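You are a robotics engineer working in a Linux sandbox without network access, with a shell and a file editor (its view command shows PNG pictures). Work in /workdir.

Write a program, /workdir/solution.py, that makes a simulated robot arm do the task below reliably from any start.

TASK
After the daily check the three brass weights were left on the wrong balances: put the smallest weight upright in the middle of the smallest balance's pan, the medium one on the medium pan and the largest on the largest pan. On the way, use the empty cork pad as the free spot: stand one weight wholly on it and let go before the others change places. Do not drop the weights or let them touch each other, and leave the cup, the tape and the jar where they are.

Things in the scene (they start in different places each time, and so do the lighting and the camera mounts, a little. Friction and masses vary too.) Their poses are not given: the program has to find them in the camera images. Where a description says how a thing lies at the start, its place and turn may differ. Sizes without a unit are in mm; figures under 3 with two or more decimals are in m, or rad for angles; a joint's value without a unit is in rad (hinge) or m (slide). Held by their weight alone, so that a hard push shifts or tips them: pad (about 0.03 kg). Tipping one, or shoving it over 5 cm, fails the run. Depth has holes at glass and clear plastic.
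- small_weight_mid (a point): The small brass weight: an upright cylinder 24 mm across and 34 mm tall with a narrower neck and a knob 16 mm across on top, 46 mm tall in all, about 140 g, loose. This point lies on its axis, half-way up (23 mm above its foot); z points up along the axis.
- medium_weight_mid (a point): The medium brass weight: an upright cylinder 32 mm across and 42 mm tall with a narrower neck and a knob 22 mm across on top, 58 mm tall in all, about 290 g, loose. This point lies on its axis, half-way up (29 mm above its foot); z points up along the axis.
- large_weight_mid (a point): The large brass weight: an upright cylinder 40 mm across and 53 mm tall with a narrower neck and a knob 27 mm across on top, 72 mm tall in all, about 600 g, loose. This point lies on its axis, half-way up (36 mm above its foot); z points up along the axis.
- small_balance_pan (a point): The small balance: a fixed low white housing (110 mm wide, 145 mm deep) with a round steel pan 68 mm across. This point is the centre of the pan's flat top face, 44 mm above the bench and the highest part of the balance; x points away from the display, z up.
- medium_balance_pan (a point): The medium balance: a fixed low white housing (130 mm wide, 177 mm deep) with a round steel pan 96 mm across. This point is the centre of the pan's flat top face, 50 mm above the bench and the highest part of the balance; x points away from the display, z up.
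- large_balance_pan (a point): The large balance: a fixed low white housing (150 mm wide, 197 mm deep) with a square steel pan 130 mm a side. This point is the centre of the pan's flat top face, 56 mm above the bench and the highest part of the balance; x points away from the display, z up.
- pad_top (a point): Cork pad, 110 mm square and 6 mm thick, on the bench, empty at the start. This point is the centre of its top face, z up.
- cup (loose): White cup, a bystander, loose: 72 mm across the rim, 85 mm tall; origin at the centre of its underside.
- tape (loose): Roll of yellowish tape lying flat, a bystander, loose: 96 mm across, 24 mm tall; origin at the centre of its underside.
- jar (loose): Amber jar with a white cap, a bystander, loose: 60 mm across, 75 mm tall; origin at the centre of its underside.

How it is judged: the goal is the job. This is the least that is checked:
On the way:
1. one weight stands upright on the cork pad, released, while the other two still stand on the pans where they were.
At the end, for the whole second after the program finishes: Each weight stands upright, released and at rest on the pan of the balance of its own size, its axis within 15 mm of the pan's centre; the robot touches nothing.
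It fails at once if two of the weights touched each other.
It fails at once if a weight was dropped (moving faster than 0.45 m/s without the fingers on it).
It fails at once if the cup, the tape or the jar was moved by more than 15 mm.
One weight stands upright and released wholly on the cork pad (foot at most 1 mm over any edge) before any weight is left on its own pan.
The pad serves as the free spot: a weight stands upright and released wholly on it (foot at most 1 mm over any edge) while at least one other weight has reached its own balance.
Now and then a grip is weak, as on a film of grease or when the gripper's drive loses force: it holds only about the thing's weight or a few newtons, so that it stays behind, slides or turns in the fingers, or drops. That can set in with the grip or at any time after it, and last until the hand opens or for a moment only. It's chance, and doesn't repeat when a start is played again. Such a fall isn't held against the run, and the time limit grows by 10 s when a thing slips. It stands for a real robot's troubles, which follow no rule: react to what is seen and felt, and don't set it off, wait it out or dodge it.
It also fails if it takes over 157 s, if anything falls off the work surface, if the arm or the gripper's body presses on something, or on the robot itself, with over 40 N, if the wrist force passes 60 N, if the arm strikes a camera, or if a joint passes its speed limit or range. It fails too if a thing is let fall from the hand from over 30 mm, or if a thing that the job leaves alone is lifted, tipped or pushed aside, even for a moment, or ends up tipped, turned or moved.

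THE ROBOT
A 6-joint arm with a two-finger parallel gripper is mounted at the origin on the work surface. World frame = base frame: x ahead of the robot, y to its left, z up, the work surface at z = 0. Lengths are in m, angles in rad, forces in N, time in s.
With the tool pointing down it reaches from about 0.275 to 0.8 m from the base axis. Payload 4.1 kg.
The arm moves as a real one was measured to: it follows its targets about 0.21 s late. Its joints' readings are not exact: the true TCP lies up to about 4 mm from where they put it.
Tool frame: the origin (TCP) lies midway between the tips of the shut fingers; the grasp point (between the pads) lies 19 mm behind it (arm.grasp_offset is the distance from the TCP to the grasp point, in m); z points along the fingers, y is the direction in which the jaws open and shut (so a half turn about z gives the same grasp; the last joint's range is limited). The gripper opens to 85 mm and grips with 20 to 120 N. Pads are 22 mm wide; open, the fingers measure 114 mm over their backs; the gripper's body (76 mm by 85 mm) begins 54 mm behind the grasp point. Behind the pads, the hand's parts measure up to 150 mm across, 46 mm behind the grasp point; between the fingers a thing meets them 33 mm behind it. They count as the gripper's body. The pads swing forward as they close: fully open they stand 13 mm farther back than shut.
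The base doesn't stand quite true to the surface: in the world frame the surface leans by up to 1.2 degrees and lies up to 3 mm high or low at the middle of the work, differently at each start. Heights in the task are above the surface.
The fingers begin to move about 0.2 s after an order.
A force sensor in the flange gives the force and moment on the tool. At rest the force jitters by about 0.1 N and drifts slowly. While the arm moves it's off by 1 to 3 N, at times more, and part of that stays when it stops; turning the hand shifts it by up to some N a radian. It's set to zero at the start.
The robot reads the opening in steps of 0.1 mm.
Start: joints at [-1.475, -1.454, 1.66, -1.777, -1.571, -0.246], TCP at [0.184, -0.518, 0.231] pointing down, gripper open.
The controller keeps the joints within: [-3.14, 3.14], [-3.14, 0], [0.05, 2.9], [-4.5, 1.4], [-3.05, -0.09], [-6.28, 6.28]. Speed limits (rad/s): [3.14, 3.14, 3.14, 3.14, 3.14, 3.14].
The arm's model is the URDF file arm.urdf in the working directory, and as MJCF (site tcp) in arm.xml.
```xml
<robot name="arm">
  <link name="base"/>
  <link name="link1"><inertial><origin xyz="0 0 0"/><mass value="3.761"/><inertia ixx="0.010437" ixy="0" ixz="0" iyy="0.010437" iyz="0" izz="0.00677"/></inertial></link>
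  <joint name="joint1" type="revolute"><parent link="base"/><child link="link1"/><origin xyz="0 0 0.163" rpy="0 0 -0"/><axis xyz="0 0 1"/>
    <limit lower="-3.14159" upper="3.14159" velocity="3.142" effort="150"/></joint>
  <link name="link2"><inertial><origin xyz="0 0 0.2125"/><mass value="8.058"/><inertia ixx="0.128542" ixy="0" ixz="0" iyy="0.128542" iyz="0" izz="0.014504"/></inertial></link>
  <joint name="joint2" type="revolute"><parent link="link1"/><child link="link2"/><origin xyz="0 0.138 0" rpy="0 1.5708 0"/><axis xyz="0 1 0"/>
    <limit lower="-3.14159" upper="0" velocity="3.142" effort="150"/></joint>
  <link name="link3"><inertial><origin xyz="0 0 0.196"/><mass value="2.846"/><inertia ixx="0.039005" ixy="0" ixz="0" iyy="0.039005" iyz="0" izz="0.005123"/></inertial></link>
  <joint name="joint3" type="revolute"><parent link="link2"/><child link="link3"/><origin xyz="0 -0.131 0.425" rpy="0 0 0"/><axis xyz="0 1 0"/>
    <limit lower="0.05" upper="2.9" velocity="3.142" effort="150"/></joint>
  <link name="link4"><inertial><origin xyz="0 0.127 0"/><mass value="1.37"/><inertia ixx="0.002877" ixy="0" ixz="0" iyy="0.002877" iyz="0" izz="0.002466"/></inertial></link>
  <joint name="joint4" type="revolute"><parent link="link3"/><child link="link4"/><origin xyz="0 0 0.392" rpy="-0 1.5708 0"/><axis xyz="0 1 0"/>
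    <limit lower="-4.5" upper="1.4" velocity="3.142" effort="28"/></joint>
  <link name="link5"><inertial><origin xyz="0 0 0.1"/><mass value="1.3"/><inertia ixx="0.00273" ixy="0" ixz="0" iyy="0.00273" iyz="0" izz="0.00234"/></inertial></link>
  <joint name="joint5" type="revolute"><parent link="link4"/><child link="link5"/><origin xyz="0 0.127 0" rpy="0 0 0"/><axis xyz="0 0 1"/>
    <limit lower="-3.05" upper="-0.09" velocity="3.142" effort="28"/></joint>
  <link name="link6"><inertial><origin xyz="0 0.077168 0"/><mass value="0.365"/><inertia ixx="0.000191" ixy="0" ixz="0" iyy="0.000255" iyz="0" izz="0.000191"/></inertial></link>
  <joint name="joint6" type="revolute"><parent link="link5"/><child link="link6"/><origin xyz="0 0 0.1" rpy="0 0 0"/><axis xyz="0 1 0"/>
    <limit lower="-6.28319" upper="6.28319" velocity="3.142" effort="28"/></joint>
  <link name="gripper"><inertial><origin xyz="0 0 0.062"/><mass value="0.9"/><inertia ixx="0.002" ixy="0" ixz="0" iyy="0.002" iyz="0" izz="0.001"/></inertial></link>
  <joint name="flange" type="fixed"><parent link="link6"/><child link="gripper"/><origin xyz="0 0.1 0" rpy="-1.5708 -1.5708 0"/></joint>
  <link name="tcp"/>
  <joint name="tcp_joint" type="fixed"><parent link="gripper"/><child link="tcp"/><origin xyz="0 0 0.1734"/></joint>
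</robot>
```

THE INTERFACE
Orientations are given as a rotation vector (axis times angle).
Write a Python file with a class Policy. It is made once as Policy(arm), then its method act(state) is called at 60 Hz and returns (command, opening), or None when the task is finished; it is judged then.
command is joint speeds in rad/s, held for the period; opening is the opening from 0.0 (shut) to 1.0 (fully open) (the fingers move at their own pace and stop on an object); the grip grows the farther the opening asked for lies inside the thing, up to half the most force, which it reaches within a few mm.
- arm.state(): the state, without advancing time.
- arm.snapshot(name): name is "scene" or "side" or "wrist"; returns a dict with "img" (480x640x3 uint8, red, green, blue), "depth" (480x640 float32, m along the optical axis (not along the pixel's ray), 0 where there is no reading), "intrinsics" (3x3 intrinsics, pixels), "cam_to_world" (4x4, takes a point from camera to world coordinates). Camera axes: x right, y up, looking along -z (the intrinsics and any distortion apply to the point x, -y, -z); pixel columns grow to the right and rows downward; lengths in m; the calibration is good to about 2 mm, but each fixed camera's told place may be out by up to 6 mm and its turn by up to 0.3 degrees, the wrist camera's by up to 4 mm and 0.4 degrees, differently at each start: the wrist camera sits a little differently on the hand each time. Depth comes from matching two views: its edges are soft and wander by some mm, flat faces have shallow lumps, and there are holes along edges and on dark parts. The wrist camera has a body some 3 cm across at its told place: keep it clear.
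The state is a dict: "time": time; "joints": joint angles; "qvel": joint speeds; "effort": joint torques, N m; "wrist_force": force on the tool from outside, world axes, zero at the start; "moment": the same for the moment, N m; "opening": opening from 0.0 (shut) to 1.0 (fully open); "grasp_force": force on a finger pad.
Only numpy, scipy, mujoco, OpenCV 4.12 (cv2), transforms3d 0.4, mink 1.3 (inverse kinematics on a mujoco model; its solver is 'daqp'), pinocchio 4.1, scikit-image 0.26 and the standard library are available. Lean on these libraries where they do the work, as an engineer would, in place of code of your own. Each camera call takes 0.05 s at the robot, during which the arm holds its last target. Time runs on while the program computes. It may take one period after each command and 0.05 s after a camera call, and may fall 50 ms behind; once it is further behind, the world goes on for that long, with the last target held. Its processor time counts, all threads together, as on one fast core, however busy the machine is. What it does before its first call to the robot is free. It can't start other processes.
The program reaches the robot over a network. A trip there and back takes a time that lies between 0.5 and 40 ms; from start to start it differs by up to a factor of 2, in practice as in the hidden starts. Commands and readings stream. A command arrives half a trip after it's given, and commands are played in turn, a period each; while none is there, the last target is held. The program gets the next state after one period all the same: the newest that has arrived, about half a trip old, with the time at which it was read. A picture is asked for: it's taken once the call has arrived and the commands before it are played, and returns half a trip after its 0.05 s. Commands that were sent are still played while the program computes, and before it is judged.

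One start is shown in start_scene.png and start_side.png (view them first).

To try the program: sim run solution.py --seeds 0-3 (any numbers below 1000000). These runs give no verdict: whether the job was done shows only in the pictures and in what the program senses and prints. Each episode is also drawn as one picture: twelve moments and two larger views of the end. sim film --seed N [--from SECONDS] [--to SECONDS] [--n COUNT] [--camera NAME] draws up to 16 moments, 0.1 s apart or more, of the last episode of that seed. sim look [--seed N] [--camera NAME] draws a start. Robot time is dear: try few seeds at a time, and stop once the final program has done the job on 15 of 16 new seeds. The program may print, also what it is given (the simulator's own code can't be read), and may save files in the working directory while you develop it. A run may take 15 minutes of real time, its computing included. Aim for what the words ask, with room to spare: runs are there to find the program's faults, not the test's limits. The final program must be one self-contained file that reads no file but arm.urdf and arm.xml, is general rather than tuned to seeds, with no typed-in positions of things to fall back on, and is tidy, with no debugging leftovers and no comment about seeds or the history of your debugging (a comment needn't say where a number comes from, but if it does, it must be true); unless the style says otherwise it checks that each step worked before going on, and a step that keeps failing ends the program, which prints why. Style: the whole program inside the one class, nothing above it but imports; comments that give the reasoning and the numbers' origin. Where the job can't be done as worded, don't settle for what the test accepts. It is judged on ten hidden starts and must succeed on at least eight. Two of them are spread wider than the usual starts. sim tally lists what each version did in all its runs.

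View /workdir/start_scene.png

View /workdir/start_side.png

```bash
cd /workdir; ls -la; cat arm.xml; sim --help; sim run --help; sim look --help; sim film --help; nproc
```

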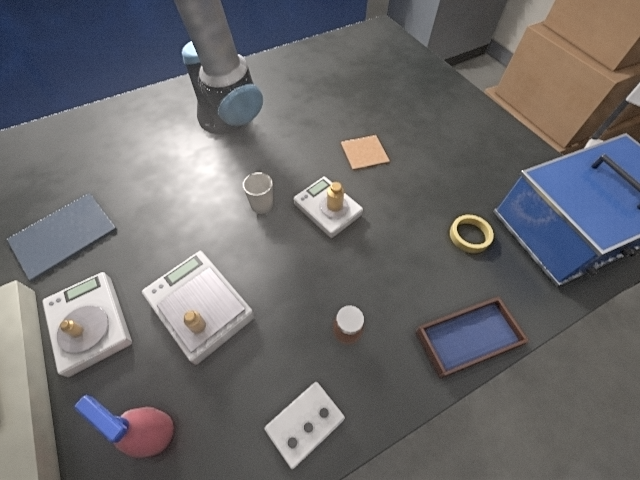

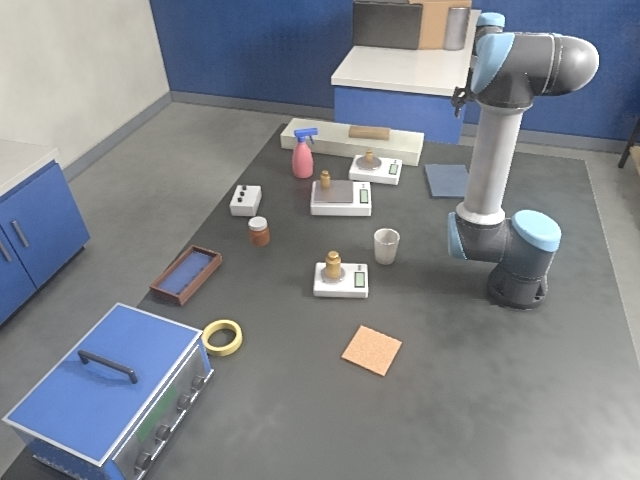

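```text
total 816
drwxr-xr-x  3 agent agent   4096 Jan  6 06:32 .
drwxr-xr-x 23 root  root    4096 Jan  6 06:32 ..
-rw-r--r--  1 agent agent   2853 Jan  1  1970 arm.urdf
-rw-r--r--  1 agent agent   1908 Jan  1  1970 arm.xml
drwxr-xr-x  2 agent agent   4096 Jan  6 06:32 pics
-rw-r--r--  1 agent agent 422869 Jan  1  1970 start_scene.png
-rw-r--r--  1 agent agent 386405 Jan  1  1970 start_side.png
<mujoco model="arm">
  <compiler angle="radian" eulerseq="XYZ"/>
  <worldbody>
    <body name="link1" pos="0 0 0.163" euler="0 0 -0">
      <joint name="joint1" axis="0 0 1" range="-3.14159 3.14159" armature="2.92"/>
      <inertial pos="0 0 0" mass="3.761" fullinertia="0.010437 0.010437 0.00677 0 0 0"/>
      <body name="link2" pos="0 0.138 0" euler="0 1.5708 0">
        <joint name="joint2" axis="0 1 0" range="-3.14159 0" armature="2.92"/>
        <inertial pos="0 0 0.2125" mass="8.058" fullinertia="0.128542 0.128542 0.014504 0 0 0"/>
        <body name="link3" pos="0 -0.131 0.425" euler="0 0 0">
          <joint name="joint3" axis="0 1 0" range="0.05 2.9" armature="2.59"/>
          <inertial pos="0 0 0.196" mass="2.846" fullinertia="0.039005 0.039005 0.005123 0 0 0"/>
          <body name="link4" pos="0 0 0.392" euler="-0 1.5708 0">
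            <joint name="joint4" axis="0 1 0" range="-4.5 1.4" armature="0.302"/>
            <inertial pos="0 0.127 0" mass="1.37" fullinertia="0.002877 0.002877 0.002466 0 0 0"/>
            <body name="link5" pos="0 0.127 0" euler="0 0 0">
              <joint name="joint5" axis="0 0 1" range="-3.05 -0.09" armature="0.297"/>
              <inertial pos="0 0 0.1" mass="1.3" fullinertia="0.00273 0.00273 0.00234 0 0 0"/>
              <body name="link6" pos="0 0 0.1" euler="0 0 0">
                <joint name="joint6" axis="0 1 0" range="-6.28319 6.28319" armature="0.292"/>
                <inertial pos="0 0.077168 0" mass="0.365" fullinertia="0.000191 0.000255 0.000191 0 0 0"/>
                <body name="gripper" pos="0 0.1 0" euler="-1.5708 -1.5708 0">
                  <inertial pos="0 0 0.062" mass="0.9" diaginertia="0.002 0.002 0.001"/>
                  <site name="tcp" pos="0 0 0.1734"/>
                </body>
              </body>
            </body>
          </body>
        </body>
      </body>
    </body>
  </worldbody>
</mujoco>usage: sim [-h] {run,look,film,tally} ...

positional arguments:
  {run,look,film,tally}

options:
  -h, --help            show this help message and exit
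usage: sim run [-h] [--seeds SEEDS] [--film] program

positional arguments:
  program

options:
  -h, --help     show this help message and exit
  --seeds SEEDS
  --film
usage: sim look [-h] [--seed SEED] [--camera CAMERA]

options:
  -h, --help       show this help message and exit
  --seed SEED
  --camera CAMERA
usage: sim film [-h] [--seed SEED] [--from START] [--to STOP] [--n N]
                [--camera CAMERA]

options:
  -h, --help       show this help message and exit
  --seed SEED
  --from START
  --to STOP
  --n N
  --camera CAMERA
4
```

```bash
cd /workdir; for s in 0 1 2 3 4 5; do sim look --seed $s; done; sim look --seed 0 --camera wrist; ls pics; sim tally; python3 -c "import cv2, matplotlib; print(1)"
```

```text
picture: /workdir/pics/look_1.png
picture: /workdir/pics/look_2.png
picture: /workdir/pics/look_3.png
picture: /workdir/pics/look_4.png
picture: /workdir/pics/look_5.png
picture: /workdir/pics/look_6.png
picture: /workdir/pics/look_7.png
look_1.png
look_2.png
look_3.png
look_4.png
look_5.png
look_6.png
look_7.png
no runs yet
Traceback (most recent call last):
  File "<string>", line 1, in <module>
    import cv2, matplotlib; print(1)
    ^^^^^^^^^^^^^^^^^^^^^^
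ModuleNotFoundError: No module named 'matplotlib'
```

```bash
cd /workdir; python3 -c "
import cv2,numpy as np
im=[cv2.imread(f'pics/look_{i}.png') for i in range(1,8)]
print([i.shape for i in im])
cv2.imwrite('m.png',np.vstack([np.hstack(im[0:2]),np.hstack(im[2:4]),np.hstack(im[4:6])]))"
```

View /workdir/m.png

View /workdir/pics/look_7.png

```text
[(480, 640, 3), (480, 640, 3), (480, 640, 3), (480, 640, 3), (480, 640, 3), (480, 640, 3), (480, 640, 3)]
```

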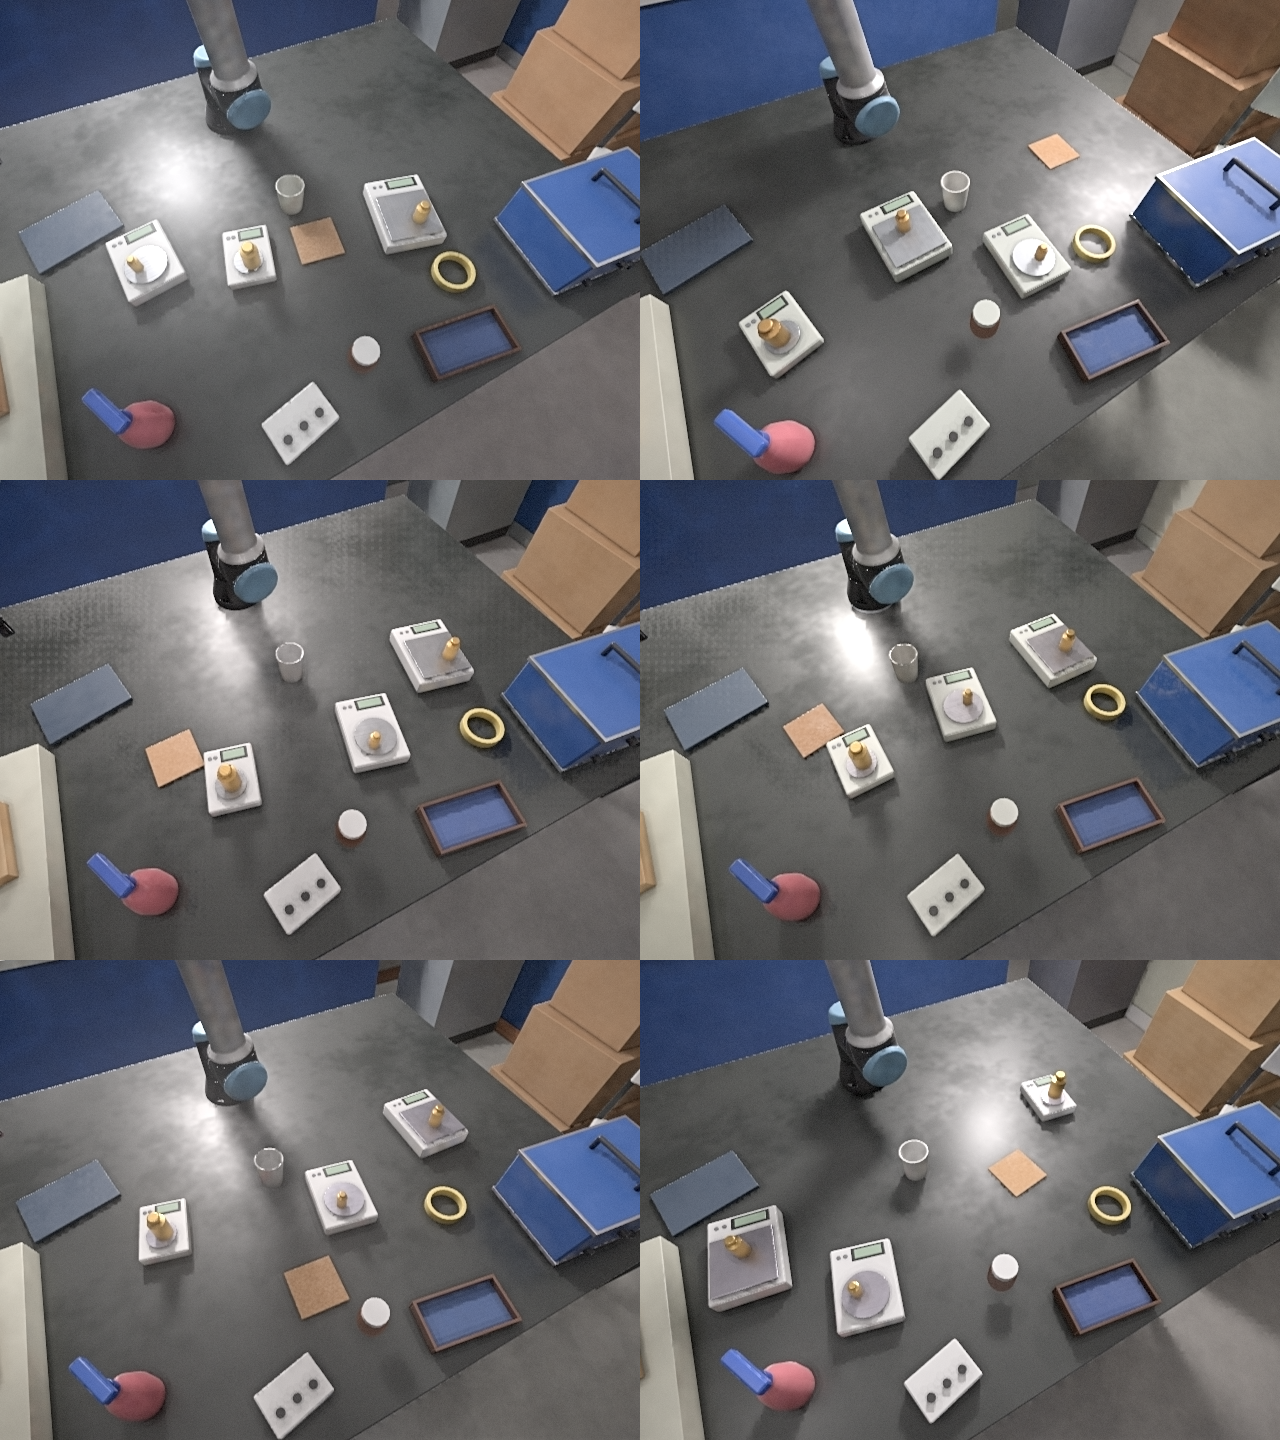

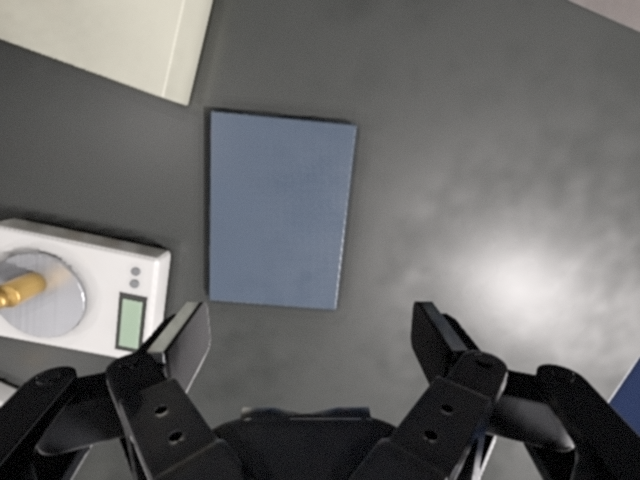

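```bash
cd /workdir; mkdir -p data dev; cat > dev/grab.py <<'E'
import numpy as np, pickle, glob
class Policy:
    def __init__(s, arm):
        s.arm=arm
        print([a for a in dir(arm) if not a.startswith('_')], arm.grasp_offset)
    def act(s, st):
        d={n:s.arm.snapshot(n) for n in ('scene','side','wrist')}
        d['scene2']=s.arm.snapshot('scene')
        d['state']=st
        k=len(glob.glob('/workdir/data/start_*.pkl'))
        pickle.dump(d,open(f'/workdir/data/start_{k}.pkl','wb'))
        if k==0:
            print(st)
            for n in ('scene','side','wrist'): print(n,{a:b for a,b in d[n].items() if a not in('img','depth')})
        return None
E
time sim run dev/grab.py --seeds 0-5; ls data
```

```text
seed 0: ran (1.55 s)
  peaks (forces smoothed over 0.04 s; joint_speed as a share of its limit): {'wrist_N': 0.03, 'joint_speed': 0.0}
  printed:
    ['Unreachable', 'grasp_offset', 'snapshot', 'state'] 0.0187
seed 1: ran (1.52 s)
  peaks (forces smoothed over 0.04 s; joint_speed as a share of its limit): {'wrist_N': 0.02, 'joint_speed': 0.0}
  printed:
    ['Unreachable', 'grasp_offset', 'snapshot', 'state'] 0.0187
    {'time': 0.0, 'joints': array([-1.4751  , -1.4535  ,  1.659996, -1.777308, -1.5708  , -0.246096]), 'qvel': array([-3.47579025e-04,  1.04643932e-04, -1.15217151e-03, -5.90962473e-05,
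            1.93664777e-03,  1.52284519e-03]), 'effort': array([ 4.77577620e-01, -2.79422915e+01, -2.27009202e+01, -2.53052080e+00,
            3.90340290e-02,  8.16537845e-03]), 'wrist_force': array([0., 0., 0.]), 'moment': array([0.0048309 , 0.00322042, 0.00182034]), 'grasp_force': 0.0, 'opening': 0.9998360655737705}
    scene {'intrinsics': array([[355.39063933,   0.        , 312.35845087],
           [  0.        , 355.39063933, 237.05948722],
           [  0.        ,   0.        ,   1.        ]]), 'cam_to_world': array([[ 0.50077644, -0.71215126,  0.49199953,  0.93686272],
           [ 0.86557217,  0.41384265, -0.28199128, -0.198186  ],
           [-0.00278994,  0.56707569,  0.82366096,  0.72508259],
           [ 0.        ,  0.        ,  0.        ,  1.        ]])}
    side {'intrinsics': array([[468.51103818,   0.        , 323.04952854],
           [  0.        , 468.51103818, 238.39475881],
           [  0.        ,   0.        ,   1.        ]]), 'cam_to_world': array([[-9.55604746e-01,  1.85058286e-01, -2.29288027e-01,
             2.44377028e-01],
           [-2.94651135e-01, -6.01565277e-01,  7.42495741e-01,
             1.01469393e+00],
           [-5.26726560e-04,  7.77092432e-01,  6.29386268e-01,
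             9.22852535e-01],
           [ 0.00000000e+00,  0.00000000e+00,  0.00000000e+00,
             1.00000000e+00]])}
    wrist {'intrinsics': array([[339.63041276,   0.        , 317.6463476 ],
           [  0.        , 339.63041276, 239.80335792],
           [  0.        ,   0.        ,   1.        ]]), 'cam_to_world': array([[-9.42440678e-01,  3.21300090e-01,  9.25841287e-02,
             2.03774121e-01],
           [-3.34373397e-01, -9.05571020e-01, -2.61027892e-01,
            -5.85537300e-01],
           [-2.67814516e-05, -2.76960973e-01,  9.60881168e-01,
             3.73891891e-01],
           [ 0.00000000e+00,  0.00000000e+00,  0.00000000e+00,
             1.00000000e+00]])}
seed 2: ran (1.53 s)
  peaks (forces smoothed over 0.04 s; joint_speed as a share of its limit): {'wrist_N': 0.01, 'joint_speed': 0.0}
  printed:
    ['Unreachable', 'grasp_offset', 'snapshot', 'state'] 0.0187
    {'time': 0.0, 'joints': array([-1.4751  , -1.4535  ,  1.660008, -1.777296, -1.5708  , -0.246096]), 'qvel': array([-0.00053476, -0.00067499,  0.00094389,  0.00044188,  0.00127087,
           -0.00124901]), 'effort': array([-3.37436293e-01, -2.74433636e+01, -2.27813880e+01, -2.55319425e+00,
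           -4.74701082e-03, -6.12334988e-03]), 'wrist_force': array([0., 0., 0.]), 'moment': array([-7.41598707e-05,  7.01824934e-04,  5.29241587e-04]), 'grasp_force': 0.0, 'opening': 0.9998360655737705}
    scene {'intrinsics': array([[355.39063933,   0.        , 312.35845087],
           [  0.        , 355.39063933, 237.05948722],
           [  0.        ,   0.        ,   1.        ]]), 'cam_to_world': array([[ 0.4296469 , -0.7688013 ,  0.47365399,  0.93866694],
           [ 0.90299018,  0.36375853, -0.22866672, -0.181882  ],
           [ 0.00350359,  0.52595085,  0.85050774,  0.75360963],
           [ 0.        ,  0.        ,  0.        ,  1.        ]])}
    side {'intrinsics': array([[468.51103818,   0.        , 323.04952854],
           [  0.        , 468.51103818, 238.39475881],
           [  0.        ,   0.        ,   1.        ]]), 'cam_to_world': array([[-0.94597699,  0.20248691, -0.25323228,  0.22207248],
           [-0.32419017, -0.60349861,  0.72848484,  1.00448104],
           [-0.00531669,  0.77122531,  0.63654006,  0.95279519],
           [ 0.        ,  0.        ,  0.        ,  1.        ]])}
    wrist {'intrinsics': array([[339.63041276,   0.        , 317.6463476 ],
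           [  0.        , 339.63041276, 239.80335792],
           [  0.        ,   0.        ,   1.        ]]), 'cam_to_world': array([[-9.42440615e-01,  3.21300308e-01,  9.25840152e-02,
             2.03772459e-01],
           [-3.34373574e-01, -9.05571025e-01, -2.61027647e-01,
            -5.85535766e-01],
           [-2.68618456e-05, -2.76960704e-01,  9.60881245e-01,
             3.73894405e-01],
           [ 0.00000000e+00,  0.00000000e+00,  0.00000000e+00,
             1.00000000e+00]])}
seed 3: ran (1.54 s)
  peaks (forces smoothed over 0.04 s; joint_speed as a share of its limit): {'wrist_N': 0.03, 'joint_speed': 0.0}
  printed:
    ['Unreachable', 'grasp_offset', 'snapshot', 'state'] 0.0187
seed 4: ran (1.53 s)
  peaks (forces smoothed over 0.04 s; joint_speed as a share of its limit): {'wrist_N': 0.02, 'joint_speed': 0.0}
  printed:
    ['Unreachable', 'grasp_offset', 'snapshot', 'state'] 0.0187
seed 5: ran (1.53 s)
  peaks (forces smoothed over 0.04 s; joint_speed as a share of its limit): {'wrist_N': 0.02, 'joint_speed': 0.0}
  printed:
    ['Unreachable', 'grasp_offset', 'snapshot', 'state'] 0.0187
6 run
start_0.pkl
start_1.pkl
start_2.pkl
start_3.pkl
start_4.pkl

real	0m6.713s
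user	0m0.024s
sys	0m0.008s
```

```bash
cd /workdir; cat > dev/u.py <<'E'
import numpy as np, cv2, pickle
def cloud(s):
    K=s['intrinsics'];d=s['depth'];T=s['cam_to_world']
    v,u=np.mgrid[:480,:640]
    P=np.stack([(u-K[0,2])/K[0,0]*d,-(v-K[1,2])/K[1,1]*d,-d],-1)
    return P@T[:3,:3].T+T[:3,3], d>0
def plane(P,ok):
    p=P[ok]; p=p[(abs(p[:,2])<.03)&(np.hypot(p[:,0],p[:,1])<.9)&(p[:,0]>-.1)]
    A=np.c_[p[:,:2],np.ones(len(p))]; m=np.ones(len(p),bool)
    for t in(.015,.008,.005,.004):
        c=np.linalg.lstsq(A[m],p[m,2],rcond=None)[0]; m=abs(A@c-p[:,2])<t
    return c,(A@c-p[:,2])[m].std()
def hm(s,lo=-.01,hi=.14,c=None):
    P,ok=cloud(s)
    if c is None:
        c,sd=plane(P,ok); print(c,sd)
    h=P[...,2]-P[...,0]*c[0]-P[...,1]*c[1]-c[2]
    im=cv2.applyColorMap(np.clip((h-lo)/(hi-lo)*255,0,255).astype('u1'),cv2.COLORMAP_TURBO); im[~ok]=0
    return im
E
python3 -c "
import sys;sys.path.append('dev')
from u import *
rows=[]
for k in (0,3):
    d=pickle.load(open(f'data/start_{k}.pkl','rb'))
    print(d['scene'].keys())
    for n in ('scene','side'):
        rows.append(np.hstack([d[n]['img'][...,::-1],hm(d[n]),hm(d[n],-.01,.01)]))
    hm(d['wrist'])
cv2.imwrite('m.png',np.vstack(rows))
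"; ls pics
```

View /workdir/m.png

```text
dict_keys(['img', 'depth', 'intrinsics', 'cam_to_world'])
[-0.01542072  0.00138094  0.00577816] 0.00169800276339399
[-0.01542072  0.00138094  0.00577816] 0.00169800276339399
[-0.01978708 -0.0029447   0.00879578] 0.002037148856521525
[-0.01978708 -0.0029447   0.00879578] 0.002037148856521525
[-0.01840165  0.0051257   0.01141695] 0.0008543639853517665
dict_keys(['img', 'depth', 'intrinsics', 'cam_to_world'])
[-0.00252261  0.01511249 -0.00213888] 0.0017129073633412963
[-0.00252261  0.01511249 -0.00213888] 0.0017129073633412963
[ 0.00085241  0.01895184 -0.00362463] 0.002060734420197471
[ 0.00085241  0.01895184 -0.00362463] 0.002060734420197471
[-0.00332806  0.02095941 -0.00272075] 0.0008898163020698926
look_1.png
look_2.png
look_3.png
look_4.png
look_5.png
look_6.png
look_7.png
```

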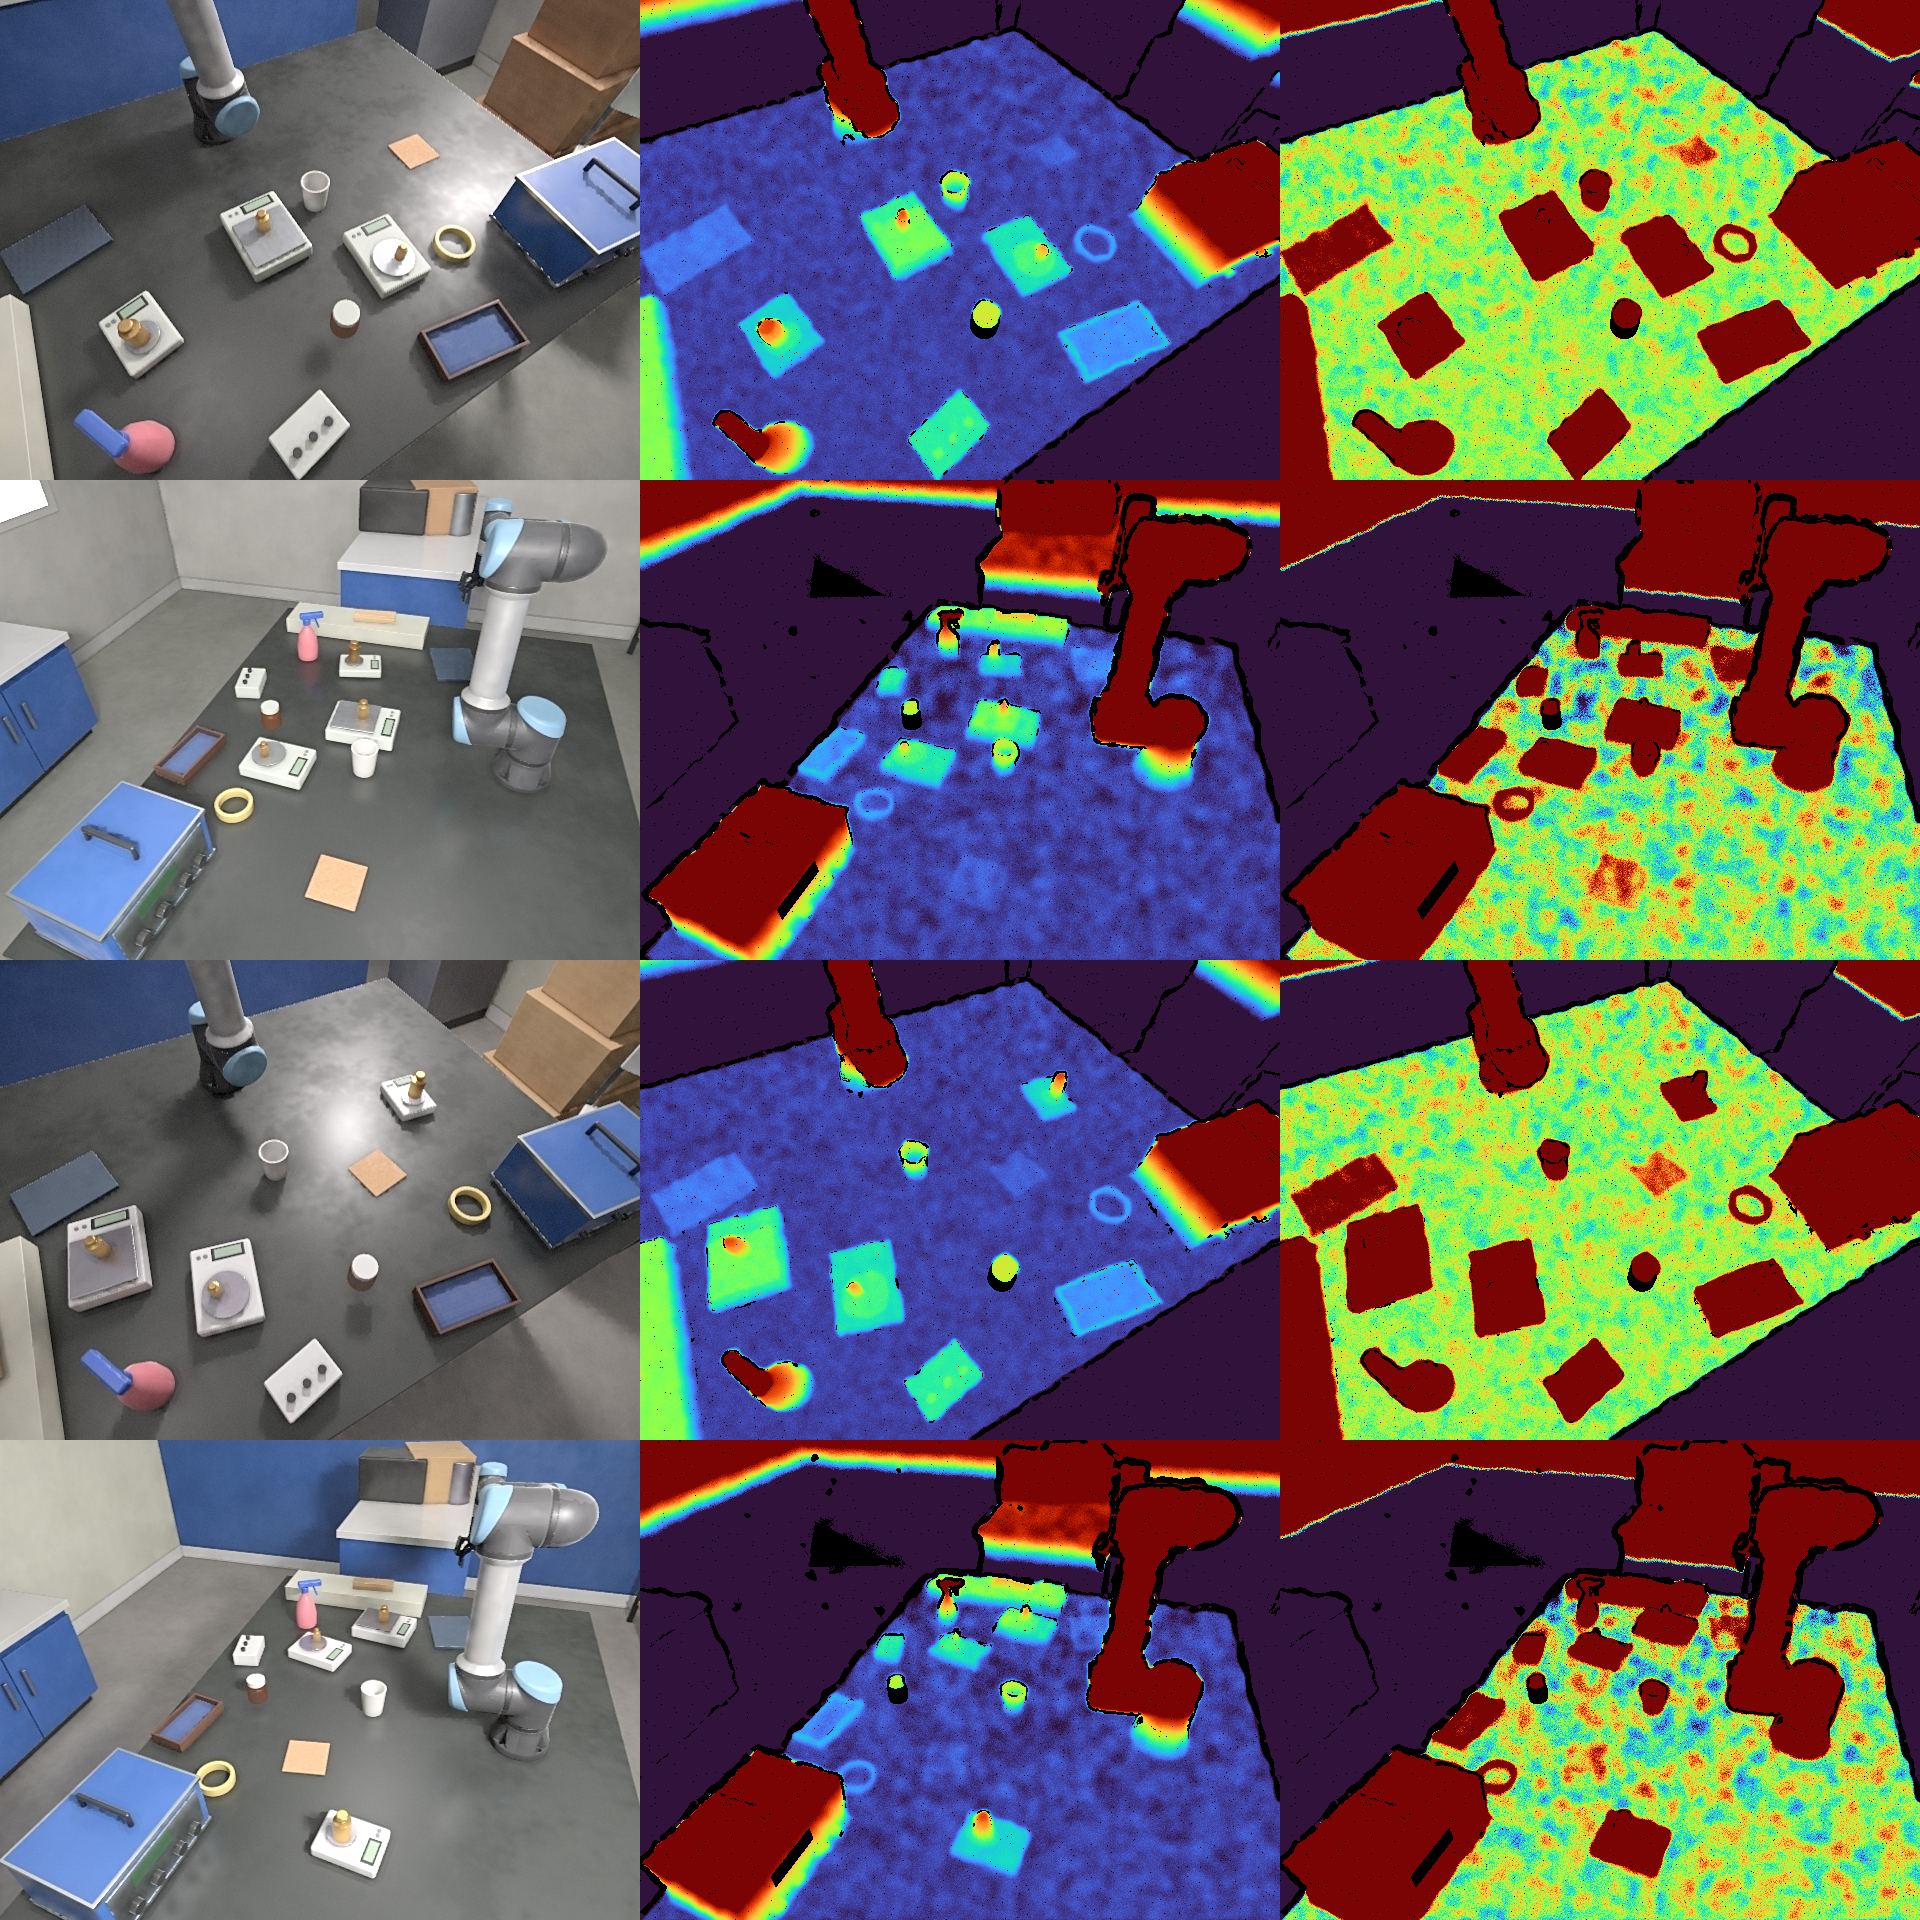

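```bash
cd /workdir; cat >> dev/u.py <<'E'
def ortho(s,res=.003,lo=(-.1,-.85),n=(370,570),c=None):
    P,ok=cloud(s)
    if c is None: c,sd=plane(P,ok)
    h=P[...,2]-P[...,0]*c[0]-P[...,1]*c[1]-c[2]
    ij=((P[...,:2]-lo)/res).astype(int); ok=ok&(ij>=0).all(-1)&(ij<n).all(-1)&(h>-.02)
    o=np.argsort(h[ok]); ij=ij[ok][o]
    H=np.full(n,np.nan); C=np.zeros(n+(3,),'u1')
    H[ij[:,0],ij[:,1]]=h[ok][o]; C[ij[:,0],ij[:,1]]=s['img'][ok][o]
    return H,C
def col(H,lo,hi):
    im=cv2.applyColorMap(np.nan_to_num(np.clip((H-lo)/(hi-lo)*255,0,255)).astype('u1'),cv2.COLORMAP_TURBO); im[np.isnan(H)]=0
    return im
E
python3 -c "
import sys;sys.path.append('dev')
from u import *
rows=[]
for k in range(4):
    d=pickle.load(open(f'data/start_{k}.pkl','rb'))
    H,C=ortho(d['scene']);H2,C2=ortho(d['side'])
    rows.append(np.hstack([C[...,::-1],col(H,0,.14),col(H2,0,.14)]))
    for n in ('scene','side'):
        P,ok=cloud(d[n]);c,_=plane(P,ok);h=P[...,2]-P[...,0]*c[0]-P[...,1]*c[1]-c[2]
        hsv=cv2.cvtColor(d[n]['img'],cv2.COLOR_RGB2HSV)
        m=ok&(hsv[...,0]>5)&(hsv[...,0]<35)&(hsv[...,1]>50)&(h>-.01)&(np.hypot(P[...,0],P[...,1])<1)
        N,L=cv2.connectedComponents(m.astype('u1'))
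        for i in range(1,N):
            q=L==i
            if q.sum()>40: print(k,n,q.sum(),np.median(P[q],0)[:2].round(3),np.percentile(h[q],[5,95]).round(3),np.percentile(hsv[q],[10,50,90],axis=0).T.astype(int).tolist())
cv2.imwrite('m.png',np.vstack(rows))
"
```

View /workdir/m.png

```text
0 scene 1099 [0.391 0.458] [0.001 0.01 ] [[13, 13, 13], [61, 86, 91], [175, 247, 251]]
0 scene 250 [ 0.464 -0.056] [0.061 0.112] [[16, 17, 18], [61, 102, 123], [115, 154, 209]]
0 scene 628 [0.702 0.326] [0.001 0.023] [[20, 22, 23], [57, 95, 131], [81, 123, 231]]
0 scene 136 [0.68  0.167] [0.059 0.094] [[16, 17, 19], [62, 98, 126], [113, 143, 200]]
0 scene 670 [ 0.577 -0.371] [0.05  0.116] [[16, 17, 17], [73, 110, 131], [114, 150, 196]]
0 scene 398 [0.893 0.106] [0.005 0.032] [[7, 8, 10], [60, 83, 106], [32, 41, 53]]
0 side 411 [ 0.541 -0.635] [0.062 0.089] [[17, 17, 18], [61, 77, 82], [208, 233, 247]]
0 side 206 [ 0.56  -0.367] [0.022 0.096] [[16, 17, 18], [62, 115, 137], [114, 140, 165]]
0 side 181 [ 0.45  -0.046] [0.06  0.101] [[17, 18, 18], [62, 98, 118], [153, 177, 210]]
0 side 670 [0.847 0.253] [0.003 0.028] [[8, 9, 11], [58, 77, 98], [81, 98, 112]]
0 side 120 [0.668 0.179] [0.055 0.087] [[17, 17, 18], [60, 96, 114], [150, 178, 211]]
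0 side 1123 [0.691 0.335] [0.001 0.024] [[23, 24, 29], [59, 79, 101], [91, 222, 255]]
0 side 2624 [0.384 0.465] [0.    0.009] [[15, 15, 16], [65, 86, 90], [149, 255, 255]]
1 scene 263 [0.495 0.362] [0.059 0.11 ] [[15, 17, 18], [63, 103, 127], [114, 159, 188]]
1 scene 1242 [0.654 0.385] [-0.001  0.022] [[21, 22, 23], [63, 89, 141], [45, 117, 245]]
1 scene 135 [0.528 0.057] [0.057 0.092] [[14, 17, 18], [61, 99, 124], [106, 132, 220]]
1 scene 1927 [ 0.401 -0.301] [0.002 0.01 ] [[13, 13, 13], [65, 83, 91], [139, 211, 218]]
1 scene 485 [ 0.567 -0.217] [0.048 0.114] [[16, 18, 21], [63, 100, 131], [118, 155, 255]]
1 scene 970 [0.901 0.158] [0.004 0.032] [[7, 9, 11], [52, 70, 105], [41, 76, 128]]
1 scene 55 [0.831 0.172] [-0.001  0.027] [[6, 9, 10], [51, 53, 55], [94, 121, 129]]
1 scene 884 [ 0.585 -0.631] [0.062 0.089] [[15, 16, 18], [68, 88, 95], [132, 162, 176]]
1 side 384 [ 0.536 -0.632] [0.065 0.091] [[16, 17, 19], [64, 84, 89], [172, 200, 218]]
1 side 220 [ 0.55  -0.205] [0.045 0.101] [[18, 19, 20], [65, 107, 136], [115, 165, 190]]
1 side 759 [ 0.394 -0.293] [-0.001  0.01 ] [[13, 14, 15], [60, 81, 88], [106, 232, 237]]
1 side 117 [0.518 0.064] [0.053 0.082] [[16, 18, 19], [56, 88, 111], [143, 167, 191]]
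1 side 49 [0.934 0.163] [0.015 0.029] [[6, 7, 8], [64, 70, 73], [122, 128, 144]]
1 side 817 [0.846 0.25 ] [0.002 0.03 ] [[8, 10, 11], [59, 86, 115], [44, 133, 148]]
1 side 1246 [0.655 0.386] [0.001 0.023] [[23, 24, 27], [60, 82, 127], [59, 165, 255]]
1 side 286 [0.484 0.377] [0.059 0.108] [[17, 18, 19], [66, 102, 119], [151, 189, 225]]
2 scene 257 [0.611 0.264] [0.061 0.112] [[17, 18, 19], [62, 93, 109], [135, 168, 202]]
2 scene 1831 [0.524 0.038] [0.001 0.01 ] [[13, 13, 14], [59, 80, 85], [121, 160, 189]]
2 scene 383 [ 0.538 -0.132] [0.053 0.116] [[17, 18, 23], [60, 82, 99], [144, 169, 255]]
2 scene 1274 [0.744 0.286] [-0.     0.023] [[22, 23, 23], [62, 78, 117], [57, 132, 224]]
2 scene 135 [ 0.438 -0.36 ] [0.061 0.093] [[17, 18, 20], [55, 72, 91], [146, 176, 230]]
2 scene 182 [0.91  0.287] [0.02  0.034] [[6, 8, 9], [53, 66, 87], [54, 81, 99]]
2 scene 200 [0.87  0.104] [0.016 0.034] [[6, 7, 8], [54, 66, 79], [46, 54, 79]]
2 scene 337 [ 0.595 -0.632] [0.062 0.079] [[13, 14, 16], [62, 82, 93], [112, 131, 144]]
2 side 428 [ 0.542 -0.637] [0.066 0.091] [[13, 14, 16], [67, 83, 98], [158, 190, 251]]
2 side 97 [ 0.432 -0.365] [0.013 0.067] [[17, 18, 19], [57, 77, 103], [147, 186, 226]]
2 side 269 [ 0.524 -0.119] [0.047 0.106] [[18, 18, 19], [70, 111, 137], [143, 190, 221]]
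2 side 1012 [0.851 0.229] [0.002 0.031] [[8, 10, 11], [61, 92, 125], [43, 84, 111]]
2 side 1212 [0.519 0.043] [-0.001  0.01 ] [[14, 14, 14], [65, 90, 99], [87, 183, 218]]
2 side 257 [0.599 0.279] [0.011 0.103] [[18, 19, 19], [59, 103, 119], [152, 199, 230]]
2 side 1132 [0.746 0.283] [-0.001  0.019] [[22, 22, 23], [62, 88, 128], [61, 126, 253]]
3 scene 273 [0.376 0.435] [0.049 0.113] [[16, 18, 20], [69, 115, 146], [100, 141, 185]]
3 scene 1545 [0.532 0.218] [0.001 0.009] [[13, 14, 14], [67, 87, 91], [188, 231, 236]]
3 scene 1224 [0.72  0.365] [-0.     0.023] [[21, 22, 22], [59, 83, 133], [49, 125, 249]]
3 scene 483 [ 0.472 -0.431] [0.056 0.113] [[13, 17, 18], [59, 103, 123], [103, 138, 170]]
3 scene 776 [0.905 0.123] [0.004 0.032] [[7, 9, 10], [54, 83, 136], [34, 47, 110]]
3 scene 170 [ 0.66  -0.254] [0.057 0.096] [[13, 17, 19], [56, 91, 119], [126, 152, 201]]
3 scene 88 [ 0.614 -0.632] [0.061 0.069] [[16, 17, 19], [56, 72, 83], [92, 99, 116]]
3 side 393 [ 0.56 -0.64] [0.062 0.091] [[16, 17, 19], [64, 82, 88], [136, 170, 195]]
3 side 170 [ 0.459 -0.426] [0.051 0.096] [[14, 18, 19], [55, 88, 118], [126, 150, 168]]
3 side 67 [ 0.653 -0.249] [0.047 0.073] [[12, 16, 18], [57, 84, 106], [165, 188, 216]]
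3 side 905 [0.852 0.233] [0.003 0.028] [[8, 10, 11], [60, 82, 95], [75, 118, 136]]
3 side 1556 [0.529 0.225] [-0.002  0.009] [[15, 16, 16], [63, 83, 87], [126, 255, 255]]
3 side 1036 [0.711 0.351] [-0.001  0.022] [[23, 24, 29], [58, 79, 108], [86, 217, 255]]
3 side 512 [0.366 0.456] [0.047 0.114] [[17, 19, 26], [64, 100, 124], [182, 230, 255]]
```

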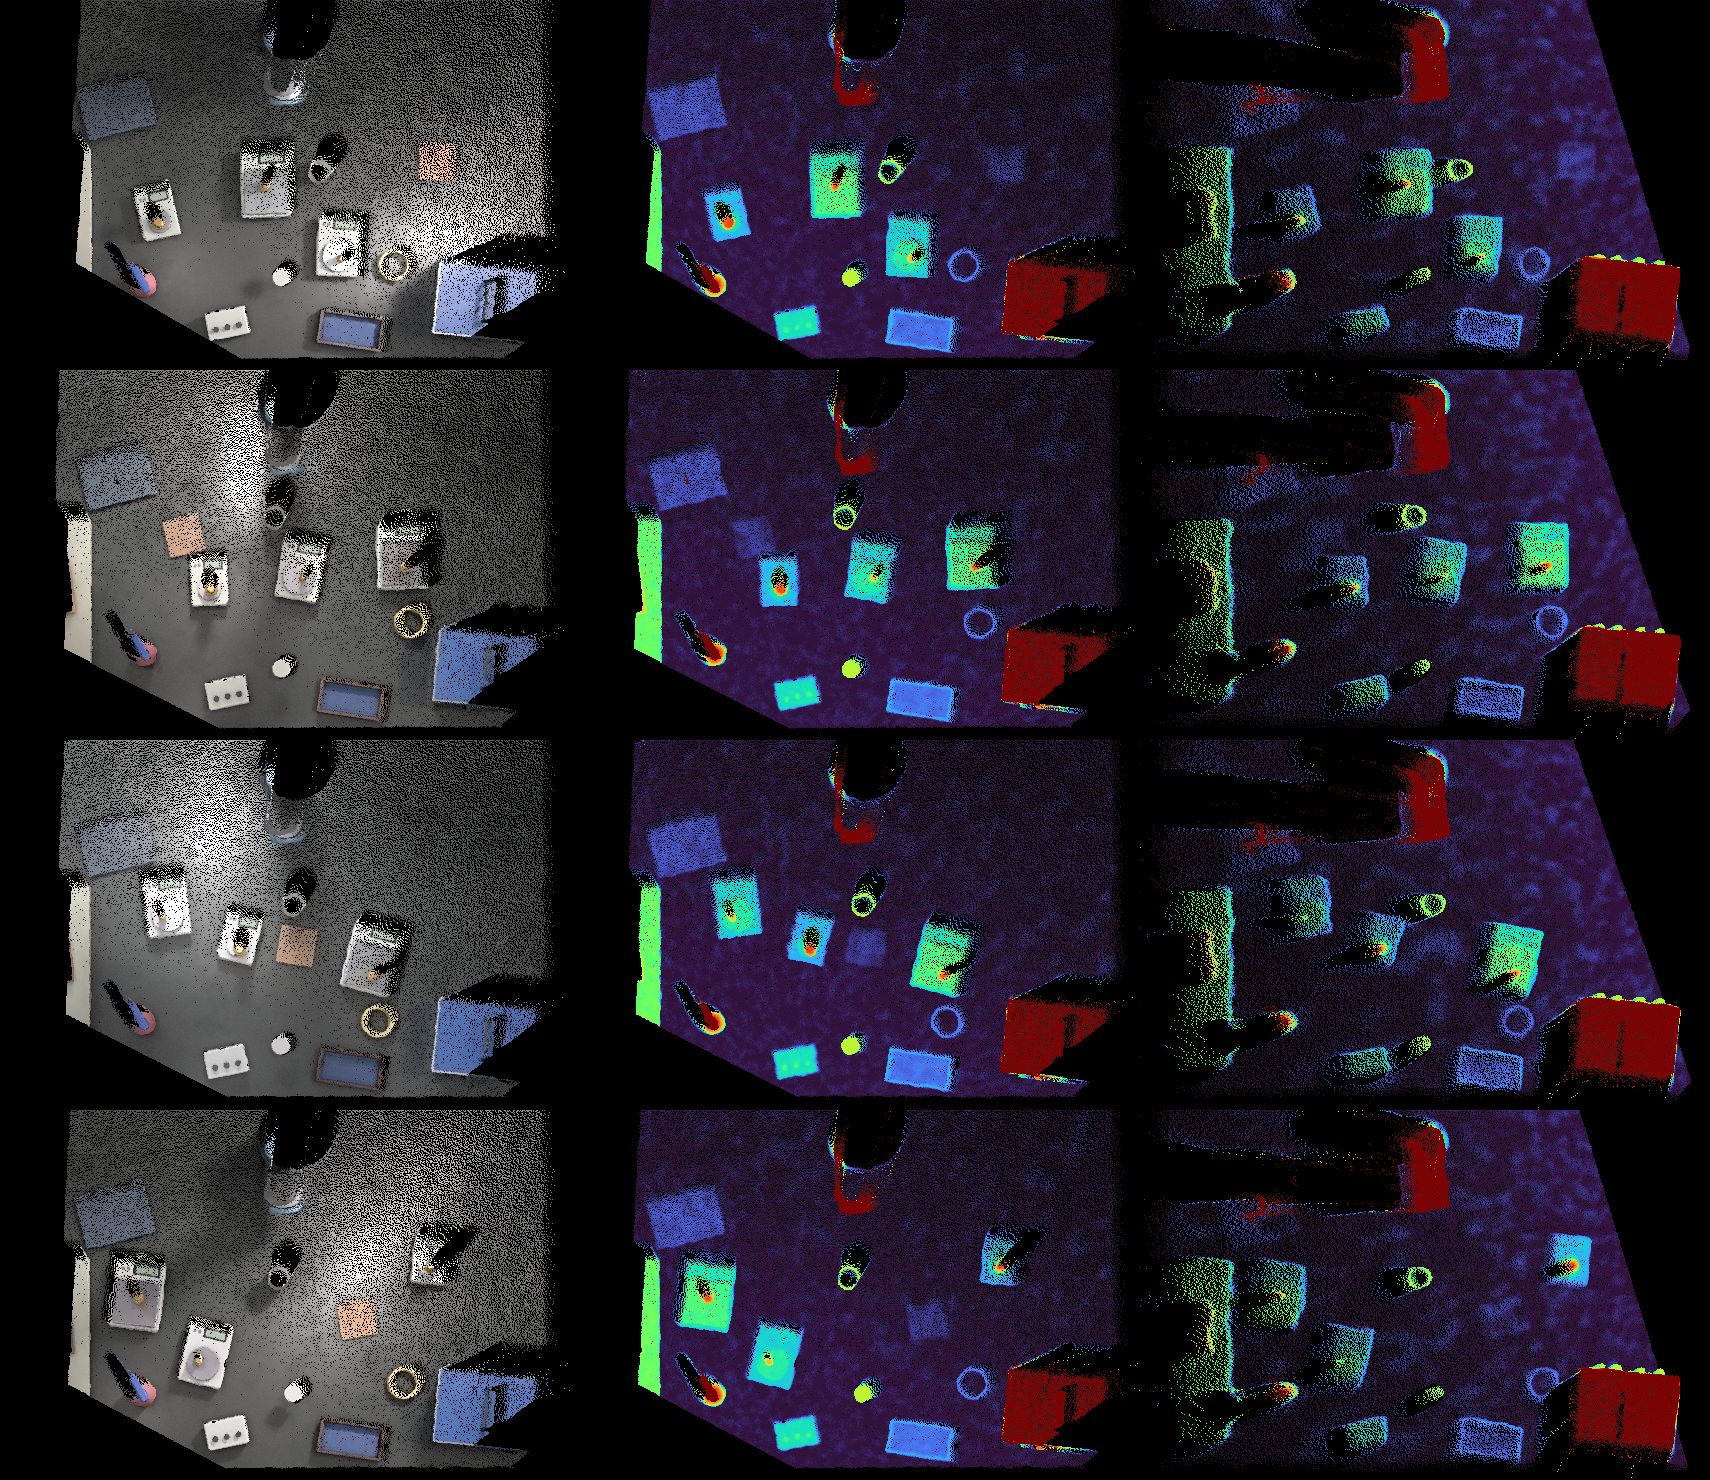

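```bash
cd /workdir; cat > dev/explore.py <<'E'
import numpy as np, cv2, pickle, mujoco
from scipy.spatial.transform import Rotation as Ro
def cloud(s):
    K=s['intrinsics'];d=s['depth'];T=s['cam_to_world']
    v,u=np.mgrid[:480,:640]
    P=np.stack([(u-K[0,2])/K[0,0]*d,-(v-K[1,2])/K[1,1]*d,-d],-1)
    return P@T[:3,:3].T+T[:3,3], d>0
def plane(P,ok):
    p=P[ok]; p=p[(abs(p[:,2])<.03)&(np.hypot(p[:,0],p[:,1])<.9)&(p[:,0]>-.1)][::10]
    A=np.c_[p[:,:2],np.ones(len(p))]; m=np.ones(len(p),bool)
    for t in(.015,.008,.005,.004):
        c=np.linalg.lstsq(A[m],p[m,2],rcond=None)[0]; m=abs(A@c-p[:,2])<t
    return c
class Policy:
    def __init__(s, arm):
        s.arm=arm; s.m=mujoco.MjModel.from_xml_path('arm.xml'); s.d=mujoco.MjData(s.m); s.g=s.run(); s.op=1.; s.log=[]; s.snaps=[]; s.q=None
    def fk(s,q):
        s.d.qpos[:]=q; mujoco.mj_kinematics(s.m,s.d); mujoco.mj_comPos(s.m,s.d); return s.d.site_xpos[0].copy(), s.d.site_xmat[0].reshape(3,3).copy()
    def ik(s,p,R,q):
        q=q.copy();J=np.zeros((6,6))
        for i in range(8):
            a,B=s.fk(q); e=np.r_[p-a,Ro.from_matrix(R@B.T).as_rotvec()]
            if abs(e).max()<1e-6:break
            mujoco.mj_jacSite(s.m,s.d,J[:3],J[3:],0); q+=np.linalg.solve(J,e)
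        return q
    def act(s,st):
        s.st=st
        if s.q is None: s.q=st['joints'].copy()
        try: q=next(s.g)
        except StopIteration:
            pickle.dump((s.log,s.snaps),open(f'/workdir/data/ex_{s.key}.pkl','wb')); return None
        v=(q-s.q)*60; s.q=q
        s.log.append(np.r_[st['time'],s.fk(q)[0],s.fk(st['joints'])[0],st['wrist_force'],st['opening'],st['grasp_force'],s.op,st['moment']])
        return v,s.op
    def wait(s,t):
        for i in range(int(t*60)): yield s.q
    def move(s,p,yaw,T):
        p0,R0=s.fk(s.q); y0=s.yaw
        for t in np.linspace(0,1,int(T*60)+1)[1:]:
            u=t**3*(10-15*t+6*t*t); y=y0+(yaw-y0)*u
            yield s.ik(p0+(p-p0)*u,Ro.from_euler('z',y).as_matrix()@s.R0,s.q)
        s.yaw=yaw
    def snap(s,tag):
        yield from s.wait(.6)
        d=s.arm.snapshot('wrist'); d['tag']=tag; d['tcp']=s.fk(s.st['joints']); d['t']=s.st['time']; s.snaps.append(d); yield s.q
        return d
    def run(s):
        sc=s.arm.snapshot('scene'); s.key=int(sc['cam_to_world'][0,3]*1e5); s.snaps.append(dict(sc,tag='scene'))
        P,ok=cloud(sc); c=plane(P,ok); h=P[...,2]-P[...,:2]@c[:2]-c[2]
        hsv=cv2.cvtColor(sc['img'],cv2.COLOR_RGB2HSV)
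        m=ok&(hsv[...,0]>10)&(hsv[...,0]<25)&(hsv[...,1]>50)&(h>.05)&(np.hypot(P[...,0],P[...,1])<.8)
        N,L=cv2.connectedComponents(m.astype('u1'))
        W=sorted([np.median(P[L==i],0) for i in range(1,N) if (L==i).sum()>50],key=lambda p:p[1]); print(W)
        p,R=s.fk(s.q); print(R); a=np.arctan2(R[1,0],R[0,0]); 
        s.R0=np.diag([1.,-1,-1]); s.yaw=a
        for k,w in enumerate(W):
            yaw=a-np.arctan2(p[1],p[0])+np.arctan2(w[1],w[0])
            z=w[:2]@c[:2]+c[2]
            yield from s.move(np.r_[w[:2],z+.22],yaw,2); yield from s.snap('hi')
            yield from s.move(np.r_[w[:2],z+.15],yaw,.8); d=yield from s.snap('lo')
        yield from s.move(np.r_[w[:2],z+.15],yaw+np.pi,2.5); d2=yield from s.snap('lo180')
        yield from s.move(np.r_[w[:2],z+.15],yaw,2.5)
        tops=[]
        for e in (d,d2):
            P,ok=cloud(e); hsv=cv2.cvtColor(e['img'],cv2.COLOR_RGB2HSV)
            m=ok&(hsv[...,0]>10)&(hsv[...,0]<25)&(hsv[...,1]>50)&(np.linalg.norm(P[...,:2]-w[:2],axis=-1)<.04)&(P[...,2]<z+.135)
            Q=P[m]; t=np.percentile(Q[:,2],92); tops.append(np.r_[Q[Q[:,2]>t-.003,:2].mean(0),t])
        print(tops); t=np.mean(tops,0)
        yield from s.move(t-[0,0,.038],yaw,1.5); yield from s.snap('pre')
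        s.op=0; yield from s.wait(1); yield from s.snap('grip')
        yield from s.move(t-[0,0,.008],yaw,1); yield from s.snap('lift')
        yield from s.move(t+[0,-.1,.05],yaw,1.2); yield from s.snap('away')
        yield from s.move(t-[0,0,.034],yaw,1.5); yield from s.wait(.5)
        f0=s.st['wrist_force'][2]; p,R=s.fk(s.q)
        for i in range(200):
            p=p-[0,0,.003/60]; yield s.ik(p,R,s.q)
            if s.st['wrist_force'][2]-f0>3: break
        yield from s.wait(.6); s.op=1.; yield from s.wait(1)
        yield from s.move(np.r_[w[:2],z+.15],yaw,1); yield from s.snap('after')
E
sim run dev/explore.py --seeds 0,5; ls data pics
```

```text
seed 0: ran (33.61 s)
  peaks (forces smoothed over 0.04 s; joint_speed as a share of its limit): {'wrist_N': 5.75, 'joint_speed': 0.73}
  printed:
    [array([ 0.4384245 , -0.35978432,  0.08268193]), array([ 0.53786226, -0.13175281,  0.10231852]), array([0.61061698, 0.26412339, 0.0999423 ])]
    [[ 3.35191047e-01 -9.42150180e-01 -8.61468953e-06]
     [-9.42150180e-01 -3.35191047e-01  1.40192925e-05]
     [-1.60958457e-05  3.41718997e-06 -1.00000000e+00]]
    [array([0.60375338, 0.27173724, 0.11884265]), array([0.60477134, 0.27382137, 0.11881114])]
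seed 5: ran (33.38 s)
  peaks (forces smoothed over 0.04 s; joint_speed as a share of its limit): {'wrist_N': 9.21, 'joint_speed': 0.73}
  printed:
    [array([ 0.4717805 , -0.43166409,  0.0799638 ]), array([ 0.65973079, -0.25386174,  0.07284486]), array([0.37667001, 0.43515641, 0.08635895])]
    [[ 3.35191047e-01 -9.42150180e-01 -6.32148155e-06]
     [-9.42150180e-01 -3.35191047e-01 -9.87089791e-06]
     [ 7.18096423e-06  9.26442158e-06 -1.00000000e+00]]
    [array([0.37058503, 0.44604871, 0.11901605]), array([0.3642358 , 0.44094696, 0.11903375])]
seed 0 drawn, picture: /workdir/pics/film_8_0.png
seed 5 drawn, picture: /workdir/pics/film_8_5.png
2 run
data:
ex_92229.pkl
ex_92862.pkl
start_0.pkl
start_1.pkl
start_2.pkl
start_3.pkl
start_4.pkl

pics:
film_8_0.png
film_8_5.png
look_1.png
look_2.png
look_3.png
look_4.png
look_5.png
look_6.png
look_7.png
```

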